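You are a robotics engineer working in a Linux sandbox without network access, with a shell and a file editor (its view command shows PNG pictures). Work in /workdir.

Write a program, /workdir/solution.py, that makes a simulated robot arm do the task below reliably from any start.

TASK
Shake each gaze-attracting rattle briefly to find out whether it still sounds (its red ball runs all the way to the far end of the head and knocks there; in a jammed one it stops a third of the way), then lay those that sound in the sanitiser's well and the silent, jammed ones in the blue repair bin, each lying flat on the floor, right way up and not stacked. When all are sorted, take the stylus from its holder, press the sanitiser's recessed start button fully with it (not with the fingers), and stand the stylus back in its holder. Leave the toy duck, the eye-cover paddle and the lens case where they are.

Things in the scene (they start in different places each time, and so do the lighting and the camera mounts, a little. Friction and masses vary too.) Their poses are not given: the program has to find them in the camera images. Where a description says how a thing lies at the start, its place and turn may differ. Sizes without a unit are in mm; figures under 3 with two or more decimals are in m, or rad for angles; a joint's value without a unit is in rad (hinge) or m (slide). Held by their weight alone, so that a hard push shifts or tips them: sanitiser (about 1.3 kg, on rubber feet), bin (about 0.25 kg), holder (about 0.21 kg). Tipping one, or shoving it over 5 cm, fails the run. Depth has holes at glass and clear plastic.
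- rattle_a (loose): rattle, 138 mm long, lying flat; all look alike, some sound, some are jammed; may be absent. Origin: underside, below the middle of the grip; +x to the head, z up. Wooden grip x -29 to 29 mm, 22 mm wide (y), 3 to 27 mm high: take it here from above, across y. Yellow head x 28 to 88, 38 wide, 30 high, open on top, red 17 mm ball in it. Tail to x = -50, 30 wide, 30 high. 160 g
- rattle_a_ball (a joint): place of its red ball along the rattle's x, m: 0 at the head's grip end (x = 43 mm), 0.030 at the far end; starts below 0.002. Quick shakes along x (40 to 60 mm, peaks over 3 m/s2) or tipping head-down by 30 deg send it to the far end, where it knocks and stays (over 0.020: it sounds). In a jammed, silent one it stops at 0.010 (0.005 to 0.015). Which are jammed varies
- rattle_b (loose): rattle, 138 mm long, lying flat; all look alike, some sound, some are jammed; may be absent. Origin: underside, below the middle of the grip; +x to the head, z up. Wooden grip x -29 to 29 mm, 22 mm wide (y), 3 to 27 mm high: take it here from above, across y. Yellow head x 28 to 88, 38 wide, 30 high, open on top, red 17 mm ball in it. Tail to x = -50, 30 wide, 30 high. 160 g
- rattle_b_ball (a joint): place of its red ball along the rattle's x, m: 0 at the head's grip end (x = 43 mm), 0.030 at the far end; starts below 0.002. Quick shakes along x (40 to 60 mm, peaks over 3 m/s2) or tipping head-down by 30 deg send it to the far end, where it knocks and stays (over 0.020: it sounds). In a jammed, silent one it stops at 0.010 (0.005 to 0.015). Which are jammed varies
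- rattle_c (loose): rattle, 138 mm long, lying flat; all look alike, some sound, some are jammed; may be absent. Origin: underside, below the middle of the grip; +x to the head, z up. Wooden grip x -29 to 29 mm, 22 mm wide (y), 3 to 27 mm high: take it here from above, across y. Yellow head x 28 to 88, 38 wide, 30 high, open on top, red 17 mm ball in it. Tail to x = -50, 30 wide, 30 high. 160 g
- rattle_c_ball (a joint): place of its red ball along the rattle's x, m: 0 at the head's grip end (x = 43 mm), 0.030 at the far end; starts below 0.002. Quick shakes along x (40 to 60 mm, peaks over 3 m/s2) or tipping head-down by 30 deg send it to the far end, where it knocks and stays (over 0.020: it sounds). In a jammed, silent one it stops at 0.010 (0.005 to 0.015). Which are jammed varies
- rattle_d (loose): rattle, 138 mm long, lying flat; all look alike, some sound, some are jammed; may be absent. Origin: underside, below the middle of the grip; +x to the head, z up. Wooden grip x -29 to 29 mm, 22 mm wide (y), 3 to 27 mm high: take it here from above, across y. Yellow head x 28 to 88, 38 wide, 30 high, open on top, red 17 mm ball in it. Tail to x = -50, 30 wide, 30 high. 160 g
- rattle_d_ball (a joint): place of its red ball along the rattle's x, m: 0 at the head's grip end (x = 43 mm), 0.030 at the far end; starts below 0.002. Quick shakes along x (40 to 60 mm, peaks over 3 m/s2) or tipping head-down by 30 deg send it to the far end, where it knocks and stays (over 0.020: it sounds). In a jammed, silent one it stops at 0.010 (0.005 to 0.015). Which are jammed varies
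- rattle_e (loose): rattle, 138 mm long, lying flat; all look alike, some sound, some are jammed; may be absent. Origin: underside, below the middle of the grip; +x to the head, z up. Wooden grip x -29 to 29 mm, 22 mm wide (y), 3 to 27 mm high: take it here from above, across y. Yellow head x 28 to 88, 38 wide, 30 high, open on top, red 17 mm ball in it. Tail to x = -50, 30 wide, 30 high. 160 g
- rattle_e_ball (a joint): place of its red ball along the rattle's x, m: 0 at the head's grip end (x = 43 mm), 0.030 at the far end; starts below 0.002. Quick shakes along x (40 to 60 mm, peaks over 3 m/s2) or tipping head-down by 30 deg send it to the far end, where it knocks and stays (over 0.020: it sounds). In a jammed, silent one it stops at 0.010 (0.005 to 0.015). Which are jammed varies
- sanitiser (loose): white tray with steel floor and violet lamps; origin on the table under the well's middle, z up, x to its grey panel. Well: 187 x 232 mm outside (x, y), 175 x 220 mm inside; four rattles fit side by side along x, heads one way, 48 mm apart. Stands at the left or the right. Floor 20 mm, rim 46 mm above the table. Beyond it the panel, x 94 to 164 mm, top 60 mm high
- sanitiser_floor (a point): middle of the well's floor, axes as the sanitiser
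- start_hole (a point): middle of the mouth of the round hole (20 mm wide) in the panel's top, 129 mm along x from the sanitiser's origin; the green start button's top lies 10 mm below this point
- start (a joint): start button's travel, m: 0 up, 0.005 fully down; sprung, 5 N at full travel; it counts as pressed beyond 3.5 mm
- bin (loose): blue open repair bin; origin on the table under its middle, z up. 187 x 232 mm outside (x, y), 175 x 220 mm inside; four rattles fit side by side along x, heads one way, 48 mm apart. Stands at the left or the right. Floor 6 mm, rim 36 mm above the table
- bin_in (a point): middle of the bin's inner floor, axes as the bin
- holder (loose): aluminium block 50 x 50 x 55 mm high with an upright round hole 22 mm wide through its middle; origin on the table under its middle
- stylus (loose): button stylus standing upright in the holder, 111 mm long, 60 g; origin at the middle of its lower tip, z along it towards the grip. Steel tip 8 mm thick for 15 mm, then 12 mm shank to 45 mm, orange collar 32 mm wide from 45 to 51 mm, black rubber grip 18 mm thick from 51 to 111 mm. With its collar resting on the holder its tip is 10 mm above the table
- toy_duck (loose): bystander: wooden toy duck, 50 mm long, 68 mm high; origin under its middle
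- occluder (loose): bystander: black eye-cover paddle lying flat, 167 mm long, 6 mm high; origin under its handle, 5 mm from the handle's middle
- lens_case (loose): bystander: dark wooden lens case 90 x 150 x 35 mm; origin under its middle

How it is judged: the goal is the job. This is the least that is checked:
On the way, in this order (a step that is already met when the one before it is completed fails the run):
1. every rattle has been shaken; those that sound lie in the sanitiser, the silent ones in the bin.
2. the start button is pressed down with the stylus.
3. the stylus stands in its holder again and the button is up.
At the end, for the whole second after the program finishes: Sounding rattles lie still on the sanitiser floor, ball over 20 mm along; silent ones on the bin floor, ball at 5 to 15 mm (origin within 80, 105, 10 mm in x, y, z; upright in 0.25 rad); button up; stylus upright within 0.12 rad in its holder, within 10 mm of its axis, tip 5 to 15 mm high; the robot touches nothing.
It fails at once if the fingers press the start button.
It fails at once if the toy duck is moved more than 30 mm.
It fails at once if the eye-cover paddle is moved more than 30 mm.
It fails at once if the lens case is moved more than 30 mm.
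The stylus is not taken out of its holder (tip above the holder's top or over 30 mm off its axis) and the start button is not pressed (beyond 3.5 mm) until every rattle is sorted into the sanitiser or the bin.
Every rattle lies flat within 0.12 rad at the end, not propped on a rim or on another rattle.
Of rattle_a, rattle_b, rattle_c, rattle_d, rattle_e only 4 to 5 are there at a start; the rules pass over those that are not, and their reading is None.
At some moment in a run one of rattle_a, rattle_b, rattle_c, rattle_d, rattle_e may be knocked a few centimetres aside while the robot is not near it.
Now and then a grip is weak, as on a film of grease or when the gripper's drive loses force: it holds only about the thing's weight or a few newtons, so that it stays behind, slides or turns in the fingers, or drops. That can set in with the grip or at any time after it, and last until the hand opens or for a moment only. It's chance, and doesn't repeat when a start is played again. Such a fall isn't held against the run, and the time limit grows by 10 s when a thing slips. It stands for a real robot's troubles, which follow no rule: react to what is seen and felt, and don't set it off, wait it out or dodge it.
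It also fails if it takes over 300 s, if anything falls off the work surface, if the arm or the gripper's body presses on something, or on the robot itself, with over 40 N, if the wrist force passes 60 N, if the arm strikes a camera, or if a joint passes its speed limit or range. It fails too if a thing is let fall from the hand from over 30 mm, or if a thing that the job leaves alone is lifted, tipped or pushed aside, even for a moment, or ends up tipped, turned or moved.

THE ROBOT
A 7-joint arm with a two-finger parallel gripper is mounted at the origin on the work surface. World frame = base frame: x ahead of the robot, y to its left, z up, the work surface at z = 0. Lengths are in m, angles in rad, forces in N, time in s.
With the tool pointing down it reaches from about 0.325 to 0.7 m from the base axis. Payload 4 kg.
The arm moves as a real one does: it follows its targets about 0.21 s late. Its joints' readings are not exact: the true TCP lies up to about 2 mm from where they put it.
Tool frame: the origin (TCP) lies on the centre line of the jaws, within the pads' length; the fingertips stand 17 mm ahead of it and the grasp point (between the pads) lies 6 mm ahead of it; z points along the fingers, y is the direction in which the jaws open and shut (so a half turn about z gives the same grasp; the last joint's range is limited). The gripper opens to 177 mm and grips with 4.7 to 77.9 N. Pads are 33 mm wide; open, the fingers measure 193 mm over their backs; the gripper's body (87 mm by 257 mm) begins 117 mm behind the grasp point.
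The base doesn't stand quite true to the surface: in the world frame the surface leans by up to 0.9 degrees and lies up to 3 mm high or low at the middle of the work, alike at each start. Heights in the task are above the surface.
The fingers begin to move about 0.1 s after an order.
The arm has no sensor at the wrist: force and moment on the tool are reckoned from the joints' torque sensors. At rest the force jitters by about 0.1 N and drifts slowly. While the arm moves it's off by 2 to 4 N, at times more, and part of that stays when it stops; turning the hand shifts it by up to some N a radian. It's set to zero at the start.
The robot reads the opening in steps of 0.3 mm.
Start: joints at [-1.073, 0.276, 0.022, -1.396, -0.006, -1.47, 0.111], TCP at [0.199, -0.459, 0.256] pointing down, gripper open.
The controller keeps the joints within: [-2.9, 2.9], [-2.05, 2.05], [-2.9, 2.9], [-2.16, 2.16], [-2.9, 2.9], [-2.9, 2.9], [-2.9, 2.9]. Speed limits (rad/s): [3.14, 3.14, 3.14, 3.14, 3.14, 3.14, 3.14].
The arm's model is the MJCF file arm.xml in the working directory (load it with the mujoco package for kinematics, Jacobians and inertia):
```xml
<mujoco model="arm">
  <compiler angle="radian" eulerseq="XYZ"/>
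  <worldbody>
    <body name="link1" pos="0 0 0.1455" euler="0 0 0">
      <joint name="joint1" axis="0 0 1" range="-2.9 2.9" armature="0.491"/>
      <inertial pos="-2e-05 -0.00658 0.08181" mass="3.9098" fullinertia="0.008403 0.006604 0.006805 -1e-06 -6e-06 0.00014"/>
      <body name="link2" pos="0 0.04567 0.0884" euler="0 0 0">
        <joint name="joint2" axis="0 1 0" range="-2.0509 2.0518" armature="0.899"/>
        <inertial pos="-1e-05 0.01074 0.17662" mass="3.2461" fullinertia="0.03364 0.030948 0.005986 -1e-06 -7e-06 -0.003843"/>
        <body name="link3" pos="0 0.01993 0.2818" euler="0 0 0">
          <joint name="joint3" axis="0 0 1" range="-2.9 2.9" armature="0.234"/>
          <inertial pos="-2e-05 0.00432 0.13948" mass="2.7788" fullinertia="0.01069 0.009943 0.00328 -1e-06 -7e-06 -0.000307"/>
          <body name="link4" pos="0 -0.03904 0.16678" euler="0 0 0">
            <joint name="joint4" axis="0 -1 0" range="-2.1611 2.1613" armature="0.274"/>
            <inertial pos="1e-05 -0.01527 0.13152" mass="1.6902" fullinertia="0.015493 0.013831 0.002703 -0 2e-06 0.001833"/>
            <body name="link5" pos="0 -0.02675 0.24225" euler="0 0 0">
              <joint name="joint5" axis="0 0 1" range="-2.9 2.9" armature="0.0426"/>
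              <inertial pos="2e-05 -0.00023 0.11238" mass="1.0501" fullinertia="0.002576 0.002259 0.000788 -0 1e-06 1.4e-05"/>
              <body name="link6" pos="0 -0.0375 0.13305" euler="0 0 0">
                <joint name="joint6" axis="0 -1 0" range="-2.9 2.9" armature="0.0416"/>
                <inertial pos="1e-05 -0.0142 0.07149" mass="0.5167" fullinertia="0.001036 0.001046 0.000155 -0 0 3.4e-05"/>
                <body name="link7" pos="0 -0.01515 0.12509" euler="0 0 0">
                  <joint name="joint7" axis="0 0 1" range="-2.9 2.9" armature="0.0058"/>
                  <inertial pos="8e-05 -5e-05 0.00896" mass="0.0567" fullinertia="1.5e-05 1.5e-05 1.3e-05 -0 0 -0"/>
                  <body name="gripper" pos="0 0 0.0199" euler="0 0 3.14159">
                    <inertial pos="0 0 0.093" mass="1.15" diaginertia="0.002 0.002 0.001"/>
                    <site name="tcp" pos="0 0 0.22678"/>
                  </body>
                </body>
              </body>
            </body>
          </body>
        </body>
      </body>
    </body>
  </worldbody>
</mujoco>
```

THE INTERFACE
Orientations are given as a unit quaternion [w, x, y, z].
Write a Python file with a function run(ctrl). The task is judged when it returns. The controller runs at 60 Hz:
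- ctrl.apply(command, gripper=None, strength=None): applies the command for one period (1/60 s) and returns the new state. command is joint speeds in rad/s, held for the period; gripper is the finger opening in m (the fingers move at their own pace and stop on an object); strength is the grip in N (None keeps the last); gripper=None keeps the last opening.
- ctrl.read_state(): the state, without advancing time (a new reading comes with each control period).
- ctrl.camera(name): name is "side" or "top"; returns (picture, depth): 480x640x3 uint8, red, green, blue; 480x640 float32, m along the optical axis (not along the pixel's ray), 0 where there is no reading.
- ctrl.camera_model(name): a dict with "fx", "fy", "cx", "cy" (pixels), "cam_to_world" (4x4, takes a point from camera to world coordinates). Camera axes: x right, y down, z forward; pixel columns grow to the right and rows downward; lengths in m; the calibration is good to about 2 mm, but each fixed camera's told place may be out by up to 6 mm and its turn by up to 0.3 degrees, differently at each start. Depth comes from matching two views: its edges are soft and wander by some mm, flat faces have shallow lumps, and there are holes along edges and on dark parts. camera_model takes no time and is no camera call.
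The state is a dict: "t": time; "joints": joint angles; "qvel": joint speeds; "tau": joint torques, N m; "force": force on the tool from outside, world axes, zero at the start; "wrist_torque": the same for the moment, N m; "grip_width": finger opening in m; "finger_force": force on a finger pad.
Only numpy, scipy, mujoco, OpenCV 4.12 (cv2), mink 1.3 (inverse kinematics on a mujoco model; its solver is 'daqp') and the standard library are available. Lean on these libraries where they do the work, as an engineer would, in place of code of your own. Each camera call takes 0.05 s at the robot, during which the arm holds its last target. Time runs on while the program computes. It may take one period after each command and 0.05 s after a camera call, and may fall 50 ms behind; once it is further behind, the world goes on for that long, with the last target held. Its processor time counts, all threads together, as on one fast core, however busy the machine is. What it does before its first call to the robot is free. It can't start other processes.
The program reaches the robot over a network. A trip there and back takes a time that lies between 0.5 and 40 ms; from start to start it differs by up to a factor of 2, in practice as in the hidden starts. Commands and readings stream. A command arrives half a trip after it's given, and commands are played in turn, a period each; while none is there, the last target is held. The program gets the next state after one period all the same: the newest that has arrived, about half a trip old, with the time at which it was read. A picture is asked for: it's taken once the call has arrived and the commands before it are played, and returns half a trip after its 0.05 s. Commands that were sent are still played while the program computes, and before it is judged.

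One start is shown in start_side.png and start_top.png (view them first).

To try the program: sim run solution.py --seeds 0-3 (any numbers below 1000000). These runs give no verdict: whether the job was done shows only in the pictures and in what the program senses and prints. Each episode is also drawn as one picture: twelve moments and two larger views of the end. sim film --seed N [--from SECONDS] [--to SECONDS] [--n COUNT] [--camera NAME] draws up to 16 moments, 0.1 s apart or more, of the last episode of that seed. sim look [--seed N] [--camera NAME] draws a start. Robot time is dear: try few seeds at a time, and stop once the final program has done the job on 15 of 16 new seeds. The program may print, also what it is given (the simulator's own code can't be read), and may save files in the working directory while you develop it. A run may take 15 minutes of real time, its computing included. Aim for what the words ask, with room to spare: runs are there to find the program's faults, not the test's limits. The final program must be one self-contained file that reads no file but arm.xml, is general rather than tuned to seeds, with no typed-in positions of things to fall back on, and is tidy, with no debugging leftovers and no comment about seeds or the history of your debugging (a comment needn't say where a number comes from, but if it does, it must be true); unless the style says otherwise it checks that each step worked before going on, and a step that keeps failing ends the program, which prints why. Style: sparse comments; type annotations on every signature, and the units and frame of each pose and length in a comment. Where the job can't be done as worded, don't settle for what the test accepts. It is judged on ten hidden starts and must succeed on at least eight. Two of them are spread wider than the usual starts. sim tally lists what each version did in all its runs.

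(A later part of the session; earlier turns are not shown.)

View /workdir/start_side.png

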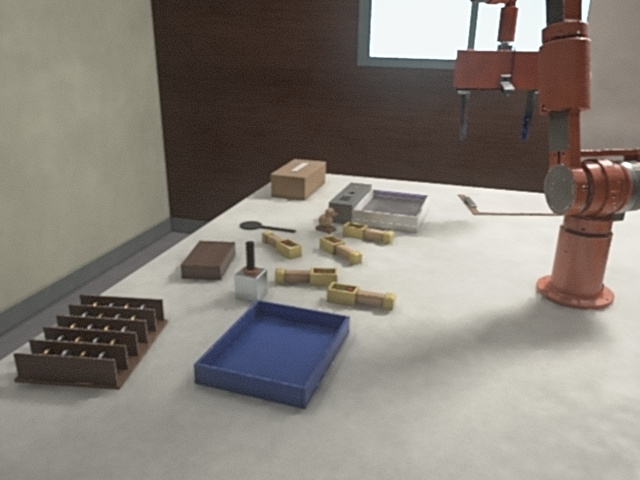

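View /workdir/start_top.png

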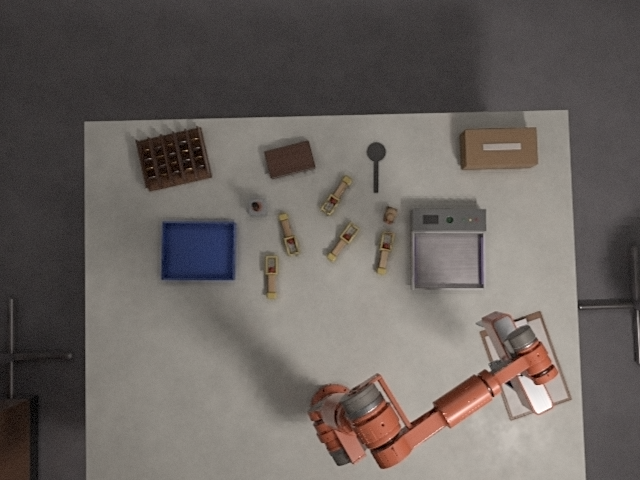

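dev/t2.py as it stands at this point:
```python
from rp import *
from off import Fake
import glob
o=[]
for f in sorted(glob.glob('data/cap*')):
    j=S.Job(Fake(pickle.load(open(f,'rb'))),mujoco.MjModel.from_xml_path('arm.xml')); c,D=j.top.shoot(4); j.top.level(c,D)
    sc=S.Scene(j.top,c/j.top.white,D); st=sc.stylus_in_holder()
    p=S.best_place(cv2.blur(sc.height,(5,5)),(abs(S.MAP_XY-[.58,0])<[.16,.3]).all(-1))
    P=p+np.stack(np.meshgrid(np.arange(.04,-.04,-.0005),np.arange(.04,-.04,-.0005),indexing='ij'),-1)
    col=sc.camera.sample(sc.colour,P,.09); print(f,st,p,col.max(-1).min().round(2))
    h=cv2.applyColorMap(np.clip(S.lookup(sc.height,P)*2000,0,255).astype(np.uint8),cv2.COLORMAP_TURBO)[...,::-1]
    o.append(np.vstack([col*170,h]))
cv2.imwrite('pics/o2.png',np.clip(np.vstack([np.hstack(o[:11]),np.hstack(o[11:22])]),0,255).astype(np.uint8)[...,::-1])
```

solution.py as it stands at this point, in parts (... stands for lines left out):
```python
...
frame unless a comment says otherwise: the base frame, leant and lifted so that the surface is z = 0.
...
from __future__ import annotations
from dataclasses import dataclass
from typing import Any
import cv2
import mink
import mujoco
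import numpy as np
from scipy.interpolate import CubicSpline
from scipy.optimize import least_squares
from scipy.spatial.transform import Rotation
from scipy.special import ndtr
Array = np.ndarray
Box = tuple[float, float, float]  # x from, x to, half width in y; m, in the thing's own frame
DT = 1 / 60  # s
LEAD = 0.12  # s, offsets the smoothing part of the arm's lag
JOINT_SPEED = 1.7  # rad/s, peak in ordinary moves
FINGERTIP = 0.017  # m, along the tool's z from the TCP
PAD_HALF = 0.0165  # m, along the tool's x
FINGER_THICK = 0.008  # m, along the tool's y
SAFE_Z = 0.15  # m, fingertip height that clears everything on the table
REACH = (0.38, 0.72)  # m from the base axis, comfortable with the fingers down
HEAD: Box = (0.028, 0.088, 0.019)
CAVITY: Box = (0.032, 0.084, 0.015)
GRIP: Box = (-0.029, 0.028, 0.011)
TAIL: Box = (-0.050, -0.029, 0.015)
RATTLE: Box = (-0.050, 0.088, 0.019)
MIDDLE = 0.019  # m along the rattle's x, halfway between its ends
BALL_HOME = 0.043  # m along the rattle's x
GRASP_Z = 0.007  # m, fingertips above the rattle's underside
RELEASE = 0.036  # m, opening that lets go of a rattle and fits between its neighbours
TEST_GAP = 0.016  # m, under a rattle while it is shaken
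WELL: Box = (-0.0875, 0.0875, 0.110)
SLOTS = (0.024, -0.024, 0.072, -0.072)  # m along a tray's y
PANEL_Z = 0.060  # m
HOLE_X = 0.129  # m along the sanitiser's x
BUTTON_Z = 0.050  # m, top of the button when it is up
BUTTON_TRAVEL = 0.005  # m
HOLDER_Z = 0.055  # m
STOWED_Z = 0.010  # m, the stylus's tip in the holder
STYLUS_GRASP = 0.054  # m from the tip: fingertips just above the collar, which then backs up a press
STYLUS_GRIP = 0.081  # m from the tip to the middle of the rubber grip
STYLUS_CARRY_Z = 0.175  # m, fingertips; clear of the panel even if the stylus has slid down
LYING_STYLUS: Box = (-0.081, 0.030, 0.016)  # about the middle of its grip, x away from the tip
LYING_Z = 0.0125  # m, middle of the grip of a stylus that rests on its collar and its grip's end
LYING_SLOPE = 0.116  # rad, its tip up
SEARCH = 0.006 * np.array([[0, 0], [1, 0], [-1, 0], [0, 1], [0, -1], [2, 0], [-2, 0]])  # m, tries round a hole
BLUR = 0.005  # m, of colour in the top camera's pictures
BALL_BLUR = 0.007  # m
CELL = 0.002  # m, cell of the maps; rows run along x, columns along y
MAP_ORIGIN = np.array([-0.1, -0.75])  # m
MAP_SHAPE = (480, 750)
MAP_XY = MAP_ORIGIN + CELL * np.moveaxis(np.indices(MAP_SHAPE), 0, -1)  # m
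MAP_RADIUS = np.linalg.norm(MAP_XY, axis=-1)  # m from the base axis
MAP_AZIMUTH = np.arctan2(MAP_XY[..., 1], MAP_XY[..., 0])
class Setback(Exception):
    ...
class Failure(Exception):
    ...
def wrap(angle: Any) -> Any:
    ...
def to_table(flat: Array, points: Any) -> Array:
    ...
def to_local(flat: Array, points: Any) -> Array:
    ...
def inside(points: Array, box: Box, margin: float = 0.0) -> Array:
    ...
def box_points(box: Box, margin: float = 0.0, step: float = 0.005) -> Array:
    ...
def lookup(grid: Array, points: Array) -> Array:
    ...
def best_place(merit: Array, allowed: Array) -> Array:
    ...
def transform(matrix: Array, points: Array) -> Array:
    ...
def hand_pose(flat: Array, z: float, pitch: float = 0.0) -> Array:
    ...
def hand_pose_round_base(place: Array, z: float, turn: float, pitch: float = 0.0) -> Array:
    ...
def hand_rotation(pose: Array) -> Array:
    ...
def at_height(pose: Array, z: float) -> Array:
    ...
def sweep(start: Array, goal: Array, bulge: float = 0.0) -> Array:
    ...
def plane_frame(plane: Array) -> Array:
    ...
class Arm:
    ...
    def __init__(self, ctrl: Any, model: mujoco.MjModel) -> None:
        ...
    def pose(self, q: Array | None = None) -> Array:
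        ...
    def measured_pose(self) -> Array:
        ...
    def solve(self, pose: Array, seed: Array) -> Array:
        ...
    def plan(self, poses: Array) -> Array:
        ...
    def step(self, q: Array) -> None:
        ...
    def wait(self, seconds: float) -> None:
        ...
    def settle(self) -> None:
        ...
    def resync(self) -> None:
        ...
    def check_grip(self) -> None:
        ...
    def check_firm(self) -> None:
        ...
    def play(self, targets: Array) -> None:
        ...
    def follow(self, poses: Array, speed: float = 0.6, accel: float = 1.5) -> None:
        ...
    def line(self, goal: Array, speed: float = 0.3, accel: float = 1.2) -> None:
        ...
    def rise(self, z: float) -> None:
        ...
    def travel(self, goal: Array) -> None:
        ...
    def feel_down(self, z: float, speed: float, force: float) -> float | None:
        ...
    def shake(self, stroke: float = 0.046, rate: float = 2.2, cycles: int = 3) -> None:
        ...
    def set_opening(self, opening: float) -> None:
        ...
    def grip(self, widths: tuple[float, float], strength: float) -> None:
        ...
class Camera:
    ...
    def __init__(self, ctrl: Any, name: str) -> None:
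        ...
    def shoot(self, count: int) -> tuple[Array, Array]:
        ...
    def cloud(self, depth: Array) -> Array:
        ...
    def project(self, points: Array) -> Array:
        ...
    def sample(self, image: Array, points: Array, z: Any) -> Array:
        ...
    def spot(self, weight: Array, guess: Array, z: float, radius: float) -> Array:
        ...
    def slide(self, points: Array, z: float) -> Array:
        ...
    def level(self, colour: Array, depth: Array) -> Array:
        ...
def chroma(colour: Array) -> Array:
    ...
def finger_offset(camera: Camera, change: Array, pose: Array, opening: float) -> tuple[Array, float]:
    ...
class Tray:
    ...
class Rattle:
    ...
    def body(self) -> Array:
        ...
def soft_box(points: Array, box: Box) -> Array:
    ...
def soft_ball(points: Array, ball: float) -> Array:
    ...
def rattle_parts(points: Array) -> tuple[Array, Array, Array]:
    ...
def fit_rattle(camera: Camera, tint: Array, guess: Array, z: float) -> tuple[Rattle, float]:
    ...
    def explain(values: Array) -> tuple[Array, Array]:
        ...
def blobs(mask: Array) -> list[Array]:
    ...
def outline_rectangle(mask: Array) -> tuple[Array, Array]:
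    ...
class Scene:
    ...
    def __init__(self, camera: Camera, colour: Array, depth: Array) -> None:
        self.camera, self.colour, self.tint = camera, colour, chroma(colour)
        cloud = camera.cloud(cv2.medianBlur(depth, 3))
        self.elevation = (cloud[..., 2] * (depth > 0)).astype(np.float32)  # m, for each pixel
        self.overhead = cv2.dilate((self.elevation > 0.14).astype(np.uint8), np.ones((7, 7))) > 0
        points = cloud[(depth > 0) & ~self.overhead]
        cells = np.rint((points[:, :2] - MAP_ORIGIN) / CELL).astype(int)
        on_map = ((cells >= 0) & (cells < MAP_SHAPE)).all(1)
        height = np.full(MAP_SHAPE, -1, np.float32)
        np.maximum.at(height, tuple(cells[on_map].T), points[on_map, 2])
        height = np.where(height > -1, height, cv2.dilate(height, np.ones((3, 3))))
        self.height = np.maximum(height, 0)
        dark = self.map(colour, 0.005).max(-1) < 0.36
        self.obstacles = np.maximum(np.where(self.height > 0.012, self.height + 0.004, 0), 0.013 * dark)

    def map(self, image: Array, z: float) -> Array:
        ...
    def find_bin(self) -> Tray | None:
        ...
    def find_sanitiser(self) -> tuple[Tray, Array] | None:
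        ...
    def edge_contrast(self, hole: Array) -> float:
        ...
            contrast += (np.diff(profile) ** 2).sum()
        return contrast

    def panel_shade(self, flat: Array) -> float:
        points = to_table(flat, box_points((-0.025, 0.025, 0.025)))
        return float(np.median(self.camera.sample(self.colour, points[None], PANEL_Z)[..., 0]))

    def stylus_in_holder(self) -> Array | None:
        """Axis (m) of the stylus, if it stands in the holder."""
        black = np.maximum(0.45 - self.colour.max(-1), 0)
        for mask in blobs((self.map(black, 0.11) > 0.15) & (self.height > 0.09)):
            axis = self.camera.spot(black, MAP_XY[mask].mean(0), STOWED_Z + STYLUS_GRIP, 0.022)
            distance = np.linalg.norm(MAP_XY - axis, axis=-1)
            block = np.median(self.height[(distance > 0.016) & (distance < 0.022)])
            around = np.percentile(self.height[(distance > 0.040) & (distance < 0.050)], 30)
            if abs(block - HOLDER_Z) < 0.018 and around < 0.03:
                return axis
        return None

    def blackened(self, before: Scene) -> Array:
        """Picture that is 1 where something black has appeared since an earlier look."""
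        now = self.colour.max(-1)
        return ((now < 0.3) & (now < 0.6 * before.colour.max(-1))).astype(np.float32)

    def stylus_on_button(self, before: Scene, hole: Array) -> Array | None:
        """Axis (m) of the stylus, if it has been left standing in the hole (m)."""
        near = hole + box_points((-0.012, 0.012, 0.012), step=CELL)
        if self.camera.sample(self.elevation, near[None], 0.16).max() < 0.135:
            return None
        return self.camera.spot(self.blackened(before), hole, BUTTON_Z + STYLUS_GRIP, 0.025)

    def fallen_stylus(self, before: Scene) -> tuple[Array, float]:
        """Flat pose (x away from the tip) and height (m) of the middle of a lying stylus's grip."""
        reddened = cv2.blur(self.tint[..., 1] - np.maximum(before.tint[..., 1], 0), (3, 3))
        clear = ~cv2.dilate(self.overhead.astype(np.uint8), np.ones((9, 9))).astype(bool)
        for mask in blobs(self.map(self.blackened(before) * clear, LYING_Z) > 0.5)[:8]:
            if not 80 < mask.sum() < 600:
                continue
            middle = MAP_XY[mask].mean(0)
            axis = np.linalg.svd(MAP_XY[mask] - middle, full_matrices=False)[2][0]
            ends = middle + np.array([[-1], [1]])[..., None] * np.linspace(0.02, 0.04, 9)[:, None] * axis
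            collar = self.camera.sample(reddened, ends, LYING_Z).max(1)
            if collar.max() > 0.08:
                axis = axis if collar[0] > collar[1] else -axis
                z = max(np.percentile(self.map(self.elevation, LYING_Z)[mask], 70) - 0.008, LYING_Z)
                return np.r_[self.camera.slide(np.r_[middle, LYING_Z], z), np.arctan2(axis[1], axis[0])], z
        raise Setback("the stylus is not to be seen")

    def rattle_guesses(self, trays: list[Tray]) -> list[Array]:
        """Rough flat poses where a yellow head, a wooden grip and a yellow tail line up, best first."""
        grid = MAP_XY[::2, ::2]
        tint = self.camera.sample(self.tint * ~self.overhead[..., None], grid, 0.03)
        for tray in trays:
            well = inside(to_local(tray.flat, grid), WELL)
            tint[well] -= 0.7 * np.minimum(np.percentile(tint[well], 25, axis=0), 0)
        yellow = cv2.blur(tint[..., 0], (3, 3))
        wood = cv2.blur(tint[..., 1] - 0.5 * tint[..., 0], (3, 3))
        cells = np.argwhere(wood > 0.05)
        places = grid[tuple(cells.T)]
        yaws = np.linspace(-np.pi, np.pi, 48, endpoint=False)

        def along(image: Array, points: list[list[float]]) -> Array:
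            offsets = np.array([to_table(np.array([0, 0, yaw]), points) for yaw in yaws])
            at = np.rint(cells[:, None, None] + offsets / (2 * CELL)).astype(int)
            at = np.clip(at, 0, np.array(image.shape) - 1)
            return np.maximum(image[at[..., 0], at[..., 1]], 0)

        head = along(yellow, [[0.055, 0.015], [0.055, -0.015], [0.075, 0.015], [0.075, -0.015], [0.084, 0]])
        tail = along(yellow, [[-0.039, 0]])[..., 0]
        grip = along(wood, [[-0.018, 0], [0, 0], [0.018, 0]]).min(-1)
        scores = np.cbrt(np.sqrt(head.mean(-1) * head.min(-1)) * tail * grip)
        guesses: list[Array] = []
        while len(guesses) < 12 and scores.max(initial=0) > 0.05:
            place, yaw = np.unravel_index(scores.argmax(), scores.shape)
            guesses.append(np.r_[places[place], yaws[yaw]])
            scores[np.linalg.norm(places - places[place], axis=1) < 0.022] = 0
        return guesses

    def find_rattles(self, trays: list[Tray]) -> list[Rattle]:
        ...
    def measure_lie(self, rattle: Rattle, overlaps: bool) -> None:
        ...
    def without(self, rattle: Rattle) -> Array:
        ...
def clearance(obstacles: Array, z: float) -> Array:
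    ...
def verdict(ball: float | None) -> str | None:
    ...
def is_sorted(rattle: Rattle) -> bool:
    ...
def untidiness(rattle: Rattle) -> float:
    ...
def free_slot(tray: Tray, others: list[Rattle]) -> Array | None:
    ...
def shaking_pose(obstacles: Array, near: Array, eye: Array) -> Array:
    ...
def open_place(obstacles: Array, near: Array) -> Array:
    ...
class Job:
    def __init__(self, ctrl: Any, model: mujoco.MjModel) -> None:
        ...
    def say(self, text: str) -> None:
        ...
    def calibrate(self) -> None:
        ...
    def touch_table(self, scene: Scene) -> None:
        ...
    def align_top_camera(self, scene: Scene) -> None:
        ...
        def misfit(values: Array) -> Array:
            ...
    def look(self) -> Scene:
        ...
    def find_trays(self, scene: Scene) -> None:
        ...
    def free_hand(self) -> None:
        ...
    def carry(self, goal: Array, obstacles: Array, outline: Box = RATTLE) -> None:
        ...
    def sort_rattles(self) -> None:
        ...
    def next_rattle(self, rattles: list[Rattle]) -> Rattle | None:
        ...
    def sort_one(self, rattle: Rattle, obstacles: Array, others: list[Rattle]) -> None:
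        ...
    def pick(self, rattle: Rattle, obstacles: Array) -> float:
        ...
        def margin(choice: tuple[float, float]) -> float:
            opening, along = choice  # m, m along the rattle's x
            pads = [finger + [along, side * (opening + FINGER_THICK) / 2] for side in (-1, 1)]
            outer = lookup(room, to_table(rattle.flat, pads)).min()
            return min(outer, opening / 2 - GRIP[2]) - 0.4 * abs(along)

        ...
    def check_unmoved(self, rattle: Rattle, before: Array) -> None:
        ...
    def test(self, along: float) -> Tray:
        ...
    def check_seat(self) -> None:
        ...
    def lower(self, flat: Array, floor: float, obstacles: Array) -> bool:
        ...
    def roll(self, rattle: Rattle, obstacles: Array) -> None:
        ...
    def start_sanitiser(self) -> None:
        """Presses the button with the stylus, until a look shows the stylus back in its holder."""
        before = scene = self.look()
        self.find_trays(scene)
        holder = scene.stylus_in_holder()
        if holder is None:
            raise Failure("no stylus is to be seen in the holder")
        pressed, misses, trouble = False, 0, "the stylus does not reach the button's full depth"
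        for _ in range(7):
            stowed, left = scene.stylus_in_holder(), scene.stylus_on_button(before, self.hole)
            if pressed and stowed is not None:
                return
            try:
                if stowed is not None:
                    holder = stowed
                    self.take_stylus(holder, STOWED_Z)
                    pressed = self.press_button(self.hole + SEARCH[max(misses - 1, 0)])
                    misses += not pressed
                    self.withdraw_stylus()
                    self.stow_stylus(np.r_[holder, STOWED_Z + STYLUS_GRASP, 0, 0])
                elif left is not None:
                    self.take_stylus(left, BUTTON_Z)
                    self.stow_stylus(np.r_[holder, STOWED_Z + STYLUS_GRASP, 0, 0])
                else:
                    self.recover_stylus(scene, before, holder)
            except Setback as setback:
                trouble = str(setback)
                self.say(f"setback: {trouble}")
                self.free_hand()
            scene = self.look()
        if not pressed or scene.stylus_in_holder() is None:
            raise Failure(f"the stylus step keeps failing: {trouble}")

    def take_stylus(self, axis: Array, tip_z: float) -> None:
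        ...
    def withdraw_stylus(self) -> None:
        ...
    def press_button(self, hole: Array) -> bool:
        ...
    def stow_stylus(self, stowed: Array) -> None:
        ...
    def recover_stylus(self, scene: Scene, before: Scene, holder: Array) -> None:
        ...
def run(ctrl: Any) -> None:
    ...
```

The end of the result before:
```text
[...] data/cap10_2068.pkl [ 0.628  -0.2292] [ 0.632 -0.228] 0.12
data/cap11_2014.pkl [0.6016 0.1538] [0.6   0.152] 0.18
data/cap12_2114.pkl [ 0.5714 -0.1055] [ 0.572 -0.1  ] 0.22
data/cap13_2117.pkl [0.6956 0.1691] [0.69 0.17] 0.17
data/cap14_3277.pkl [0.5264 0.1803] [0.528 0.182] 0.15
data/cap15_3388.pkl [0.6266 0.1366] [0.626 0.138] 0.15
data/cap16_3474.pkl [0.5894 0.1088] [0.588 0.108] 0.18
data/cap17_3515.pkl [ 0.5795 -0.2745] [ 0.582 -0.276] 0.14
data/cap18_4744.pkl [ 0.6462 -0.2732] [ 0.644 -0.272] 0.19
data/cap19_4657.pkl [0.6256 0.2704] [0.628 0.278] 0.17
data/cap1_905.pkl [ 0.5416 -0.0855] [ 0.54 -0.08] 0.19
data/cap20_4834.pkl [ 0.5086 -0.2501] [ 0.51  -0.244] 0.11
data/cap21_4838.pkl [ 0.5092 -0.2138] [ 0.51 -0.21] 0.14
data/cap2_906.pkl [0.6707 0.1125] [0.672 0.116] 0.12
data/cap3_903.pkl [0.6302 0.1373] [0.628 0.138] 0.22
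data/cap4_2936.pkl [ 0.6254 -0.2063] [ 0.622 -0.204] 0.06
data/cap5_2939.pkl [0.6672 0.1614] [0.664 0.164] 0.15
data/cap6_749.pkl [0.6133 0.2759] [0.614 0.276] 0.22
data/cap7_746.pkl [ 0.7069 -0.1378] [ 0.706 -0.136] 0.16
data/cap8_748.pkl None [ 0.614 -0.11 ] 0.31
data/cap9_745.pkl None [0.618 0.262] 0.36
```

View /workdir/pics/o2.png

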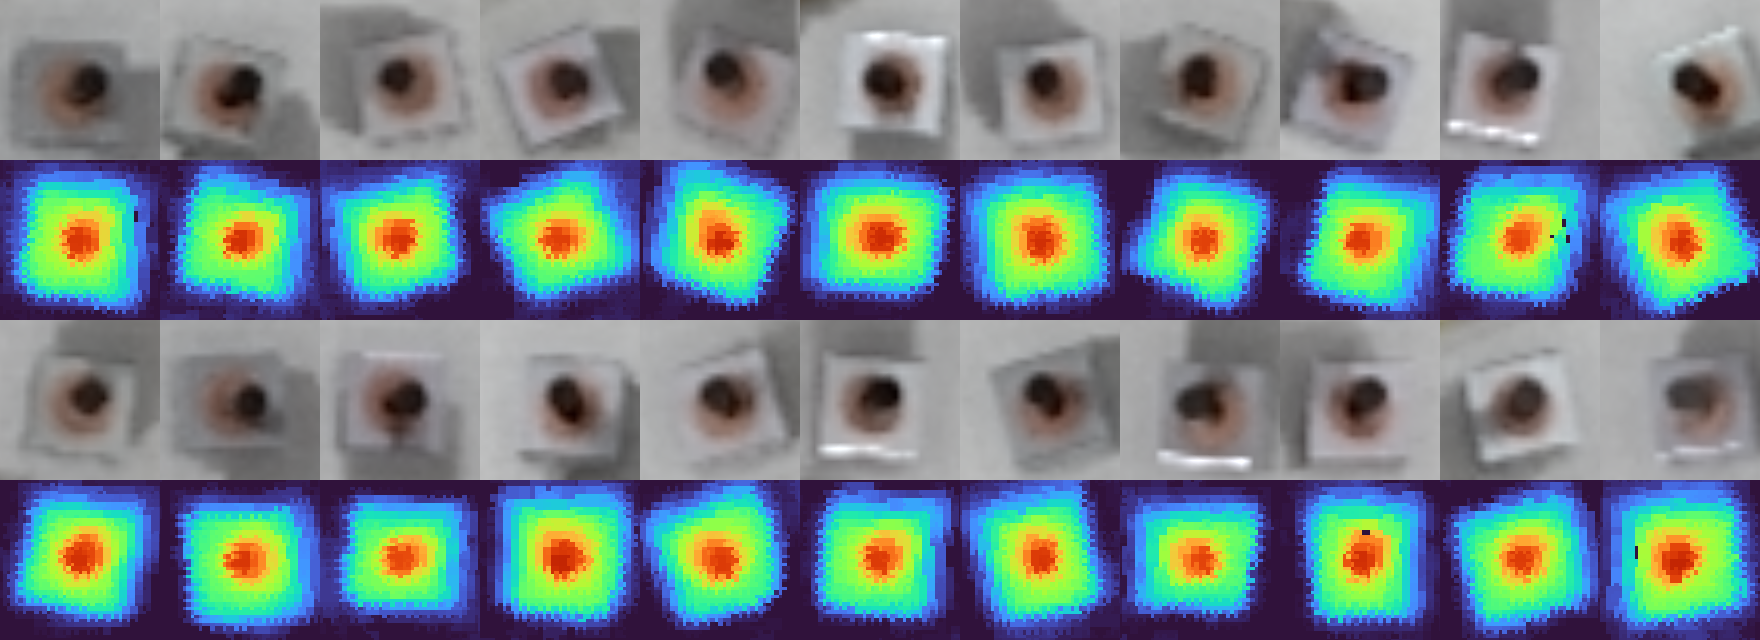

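```bash
cd /workdir; python - <<'E'
s=open('solution.py').read()
def rep(a,b):
    global s
    assert a in s,a
    s=s.replace(a,b)
a=s.index("    def stylus_in_holder"); b=s.index("    def rattle_guesses")
s=s[:a]+'''    def stylus_in_holder(self) -> Array | None:
        """Axis (m) of the stylus, if it stands in the holder."""
        for mask in blobs(cv2.blur(self.height, (3, 3)) > 0.088):
            rough = MAP_XY[mask].mean(0)
            distance = np.linalg.norm(MAP_XY - rough, axis=-1)
            block = np.median(self.height[(distance > 0.017) & (distance < 0.023)])
            around = np.percentile(self.height[(distance > 0.040) & (distance < 0.050)], 60)
            if mask.sum() > 10 and abs(block - HOLDER_Z) < 0.02 and around < 0.035:
                axis = self.camera.spot(np.maximum(0.6 - self.colour.max(-1), 0), rough, STOWED_Z + STYLUS_GRIP, 0.02)
                return axis if np.linalg.norm(axis - rough) < 0.008 else rough
        return None

    def stylus_stands_in(self, hole: Array) -> bool:
        """Whether the stylus has been left standing on the button in the hole (m)."""
        near = hole + box_points((-0.012, 0.012, 0.012), step=CELL)
        return bool(self.camera.sample(self.elevation, near[None], 0.16).max() > 0.135)

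    def fallen_stylus(self, before: Scene) -> tuple[Array, float]:
        """Flat pose (x away from the tip) and height (m) of the middle of a lying stylus's grip:
        something dark with an orange end that was not there at an earlier look."""
        reddened = cv2.blur(self.tint[..., 1] - np.maximum(before.tint[..., 1], 0), (3, 3))
        shade = self.colour.max(-1)
        darkened = (shade < 0.6 * before.colour.max(-1)) & ~self.overhead
        for black in (0.3, 0.22, 0.42):
            for mask in blobs(self.map((darkened & (shade < black)).astype(np.float32), LYING_Z) > 0.5)[:8]:
                if not 80 < mask.sum() < 500:
                    continue
                middle = MAP_XY[mask].mean(0)
                axis = np.linalg.svd(MAP_XY[mask] - middle, full_matrices=False)[2][0]
                reach = np.linspace(0.02, 0.04, 9)[:, None] * axis
                collar = self.camera.sample(reddened, middle + np.array([-reach, reach]), LYING_Z).max(1)
                if collar.max() > 0.08:
                    axis = axis if collar[0] > collar[1] else -axis
                    z = max(np.percentile(self.map(self.elevation, LYING_Z)[mask], 70) - 0.008, LYING_Z)
                    return np.r_[self.camera.slide(np.r_[middle, LYING_Z], z), np.arctan2(axis[1], axis[0])], z
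        raise Setback("the stylus is not to be seen")

'''+s[b:]
rep("            stowed, left = scene.stylus_in_holder(), scene.stylus_on_button(before, self.hole)\n","            stowed = scene.stylus_in_holder()\n")
rep("                elif left is not None:\n                    self.take_stylus(left, BUTTON_Z)","                elif scene.stylus_stands_in(self.hole):\n                    self.take_stylus(self.hole, BUTTON_Z)")
rep("max(-1) < 0.36","max(-1) < 0.40")
rep("            return min(outer, opening / 2 - GRIP[2]) - 0.4 * abs(along)","            return min(outer, opening / 2 - GRIP[2]) - 0.4 * abs(along) - 0.05 * abs(opening - RELEASE)")
open('solution.py','w').write(s)
E
python dev/t2.py | cut -c1-70; python dev/t.py | tail -42
```

View /workdir/pics/o.png

```text
data/cap0_907.pkl [ 0.6217 -0.2352] [ 0.624 -0.23 ] 0.12
data/cap10_2068.pkl [ 0.6278 -0.2289] [ 0.632 -0.228] 0.12
data/cap11_2014.pkl [0.6016 0.1537] [0.6   0.152] 0.18
data/cap12_2114.pkl [ 0.5715 -0.1048] [ 0.572 -0.1  ] 0.22
data/cap13_2117.pkl [0.6953 0.1687] [0.69 0.17] 0.17
data/cap14_3277.pkl [0.5266 0.18  ] [0.528 0.182] 0.15
data/cap15_3388.pkl [0.6263 0.1364] [0.626 0.138] 0.15
data/cap16_3474.pkl [0.5893 0.1088] [0.588 0.108] 0.18
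data/cap17_3515.pkl [ 0.5801 -0.276 ] [ 0.582 -0.276] 0.14
data/cap18_4744.pkl [ 0.6459 -0.2715] [ 0.644 -0.272] 0.19
data/cap19_4657.pkl [0.6279 0.278 ] [0.628 0.278] 0.17
data/cap1_905.pkl [ 0.5417 -0.0851] [ 0.54 -0.08] 0.19
data/cap20_4834.pkl [ 0.5081 -0.2497] [ 0.51  -0.244] 0.11
data/cap21_4838.pkl [ 0.5091 -0.2132] [ 0.51 -0.21] 0.14
data/cap2_906.pkl [0.671  0.1123] [0.672 0.116] 0.12
data/cap3_903.pkl [0.6297 0.1369] [0.628 0.138] 0.22
data/cap4_2936.pkl [ 0.6252 -0.2055] [ 0.622 -0.204] 0.06
data/cap5_2939.pkl [0.6669 0.1612] [0.664 0.164] 0.15
data/cap6_749.pkl [0.6131 0.2758] [0.614 0.276] 0.22
data/cap7_746.pkl [ 0.7068 -0.138 ] [ 0.706 -0.136] 0.16
data/cap8_748.pkl [ 0.6135 -0.1121] [ 0.614 -0.11 ] 0.31
data/cap9_745.pkl [0.6205 0.2571] [0.618 0.262] 0.36
5 [135. 130. 126.] [0.23 0.41 0.02 0.97] sty 76 0.11 r [0.7, 0.58, 0.7, 0.49, 0.51] 0.7 [0.02, 0.01] False
5 [134. 131. 124.] [0.23 0.3  0.   0.96] sty 61 0.106 r [0.45, 0.71, 0.54, 0.71, 0.56] 0.63 [0.03, 0.0] False
4 [131. 127. 121.] [0.28 0.23 0.02 0.95] sty 93 0.115 r [0.7, 0.6, 0.53, 0.43] 0.57 [0.01, -0.04] False
4 [144. 138. 132.] [0.29 0.38 0.03 0.97] sty 81 0.109 r [0.54, 0.55, 0.72, 0.51] 0.63 [-0.05, 0.02] False
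4 [151. 142. 140.] [0.23 0.26 0.03 0.96] sty 71 0.109 r [0.55, 0.5, 0.6, 0.65] 0.64 [-0.05, -0.04] False
4 [138. 136. 132.] [0.24 0.24 0.01 0.95] sty 63 0.111 r [0.5, 0.52, 0.67, 0.54] 0.65 [0.02, 0.02] False
4 [146. 141. 133.] [ 0.26  0.28 -0.01  0.96] sty 50 0.107 r [0.51, 0.54, 0.64, 0.69] 0.62 [0.04, 0.02] False
4 [140. 135. 129.] [0.24 0.28 0.   0.96] sty 81 0.112 r [0.7, 0.47, 0.63, 0.5] 0.6 [0.01, -0.01] False
5 [138. 132. 129.] [0.2  0.38 0.03 0.97] sty 68 0.109 r [0.69, 0.48, 0.68, 0.55, 0.54] 0.55 [-0.02, 0.01] False
5 [145. 139. 133.] [0.21 0.37 0.03 0.97] sty 87 0.115 r [0.51, 0.63, 0.67, 0.44, 0.54] 0.59 [-0.04, 0.03] False
[[1.   0.01 0.25 0.22 0.94]
 [1.   0.01 0.28 0.24 0.98]
 [1.   0.02 0.24 0.22 0.94]] [0.     0.1906 0.2857 0.0177 0.8114]
[] [0.     0.1701 0.2529 0.0174 0.8132]
0.32 0 [ 0.77  0.37 -0.72 -2.13  0.35 -0.76 -0.17] [-0.      0.      0.     -0.      0.0032] 0.003 0.22
0.32 1.5 [ 0.77  0.37 -0.72 -2.13  0.35 -0.76 -1.67] [-0.      0.      0.      0.     -0.0004] 0.003 0.22
0.32 3.1 [-2.61 -2.02  0.64 -2.13  1.38 -2.58  1.65] [-0.0008  0.      0.0007  0.0001 -0.0906] 0.091 1.68
0.32 -3.0 [-2.61 -2.02  0.64 -2.13  1.38 -2.58  1.47] [-0.0008  0.      0.0007 -0.0006 -0.0897] 0.091 1.86
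0.335 0 [ 0.6   0.31 -0.51 -2.13  0.22 -0.75 -0.06] [-0.      0.      0.     -0.      0.0023] 0.002 0.21
0.335 1.5 [ 0.6   0.31 -0.51 -2.13  0.22 -0.75 -1.56] [-0.      0.      0.      0.     -0.0003] 0.002 0.21
0.335 3.1 [ 0.82  0.47 -0.84 -2.07  0.49 -0.81  2.87] [-0.      0.     -0.      0.0008 -0.0004] 0.002 0.1
0.335 -3.0 [-2.62 -2.02  0.62 -2.13  1.44 -2.6   1.53] [-0.0004  0.      0.0003 -0.0001 -0.0438] 0.044 1.76
0.35 0 [ 0.42  0.28 -0.31 -2.13  0.12 -0.75  0.03] [-0.      0.      0.     -0.      0.0014] 0.001 0.17
0.35 1.5 [ 0.42  0.28 -0.31 -2.13  0.12 -0.75 -1.47] [-0.      0.      0.      0.     -0.0002] 0.001 0.17
0.35 3.1 [ 0.78  0.49 -0.81 -2.03  0.49 -0.82  2.87] [-0.      0.     -0.      0.0008 -0.0003] 0.002 0.09
0.35 -3.0 [ 0.63  0.37 -0.58 -2.08  0.29 -0.77  2.87] [-0.      0.     -0.      0.0008 -0.0001] 0.002 0.09
0.37 0 [ 0.19  0.25 -0.05 -2.13  0.02 -0.76  0.12] [-0.      0.      0.      0.      0.0002] 0.0 0.07
0.37 1.5 [ 0.19  0.25 -0.05 -2.13  0.02 -0.76 -1.38] [-0.  0.  0.  0. -0.] 0.0 0.07
0.37 3.1 [ 0.74  0.51 -0.78 -1.98  0.48 -0.84  2.87] [-0.      0.     -0.      0.0008 -0.0002] 0.002 0.08
0.37 -3.0 [ 0.58  0.4  -0.54 -2.03  0.29 -0.79  2.87] [-0.      0.     -0.      0.0007 -0.    ] 0.002 0.08
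0.5 0 [ 0.11  0.48  0.   -1.78 -0.   -0.89  0.11] [ 0. -0.  0. -0. -0.] 0.0 0.06
0.5 1.5 [ 0.11  0.48  0.   -1.78 -0.   -0.89 -1.39] [ 0. -0.  0. -0.  0.] 0.0 0.06
0.5 3.1 [-0.08  0.44  0.25 -1.83 -0.13 -0.89 -2.87] [ 0.     -0.     -0.     -0.0005  0.0001] 0.001 0.06
0.5 -3.0 [ 0.39  0.59 -0.41 -1.68  0.28 -0.93  2.87] [ 0.      0.     -0.      0.0006  0.0001] 0.001 0.06
0.72 0 [ 0.07  0.93  0.   -0.94 -0.   -1.28  0.07] [ 0.  0.  0. -0. -0.] 0.0 0.07
0.72 1.5 [ 0.07  0.93  0.   -0.94 -0.   -1.28 -1.43] [ 0.  0.  0. -0.  0.] 0.0 0.07
0.72 3.1 [-0.1   0.87  0.36 -1.03 -0.29 -1.28 -2.87] [ 0.     -0.     -0.     -0.0008  0.0003] 0.001 0.06
0.72 -3.0 [ 0.24  1.06 -0.51 -0.81  0.45 -1.35  2.87] [ 0.      0.     -0.      0.0013  0.0006] 0.002 0.09
0.77 0 the hand cannot reach [ 0.77  0.    0.15 -0.    0.  ]
0.77 1.5 the hand cannot reach [0.77 0.   0.15 1.5  0.  ]
0.77 3.1 [-0.1   1.01  0.49 -0.76 -0.41 -1.44 -2.87] [ 0.     -0.     -0.     -0.0013  0.0008] 0.002 0.19
0.77 -3.0 [ 0.19  1.27 -0.78 -0.46  0.74 -1.53  2.87] [ 0.      0.     -0.      0.0036  0.0036] 0.005 0.61
```

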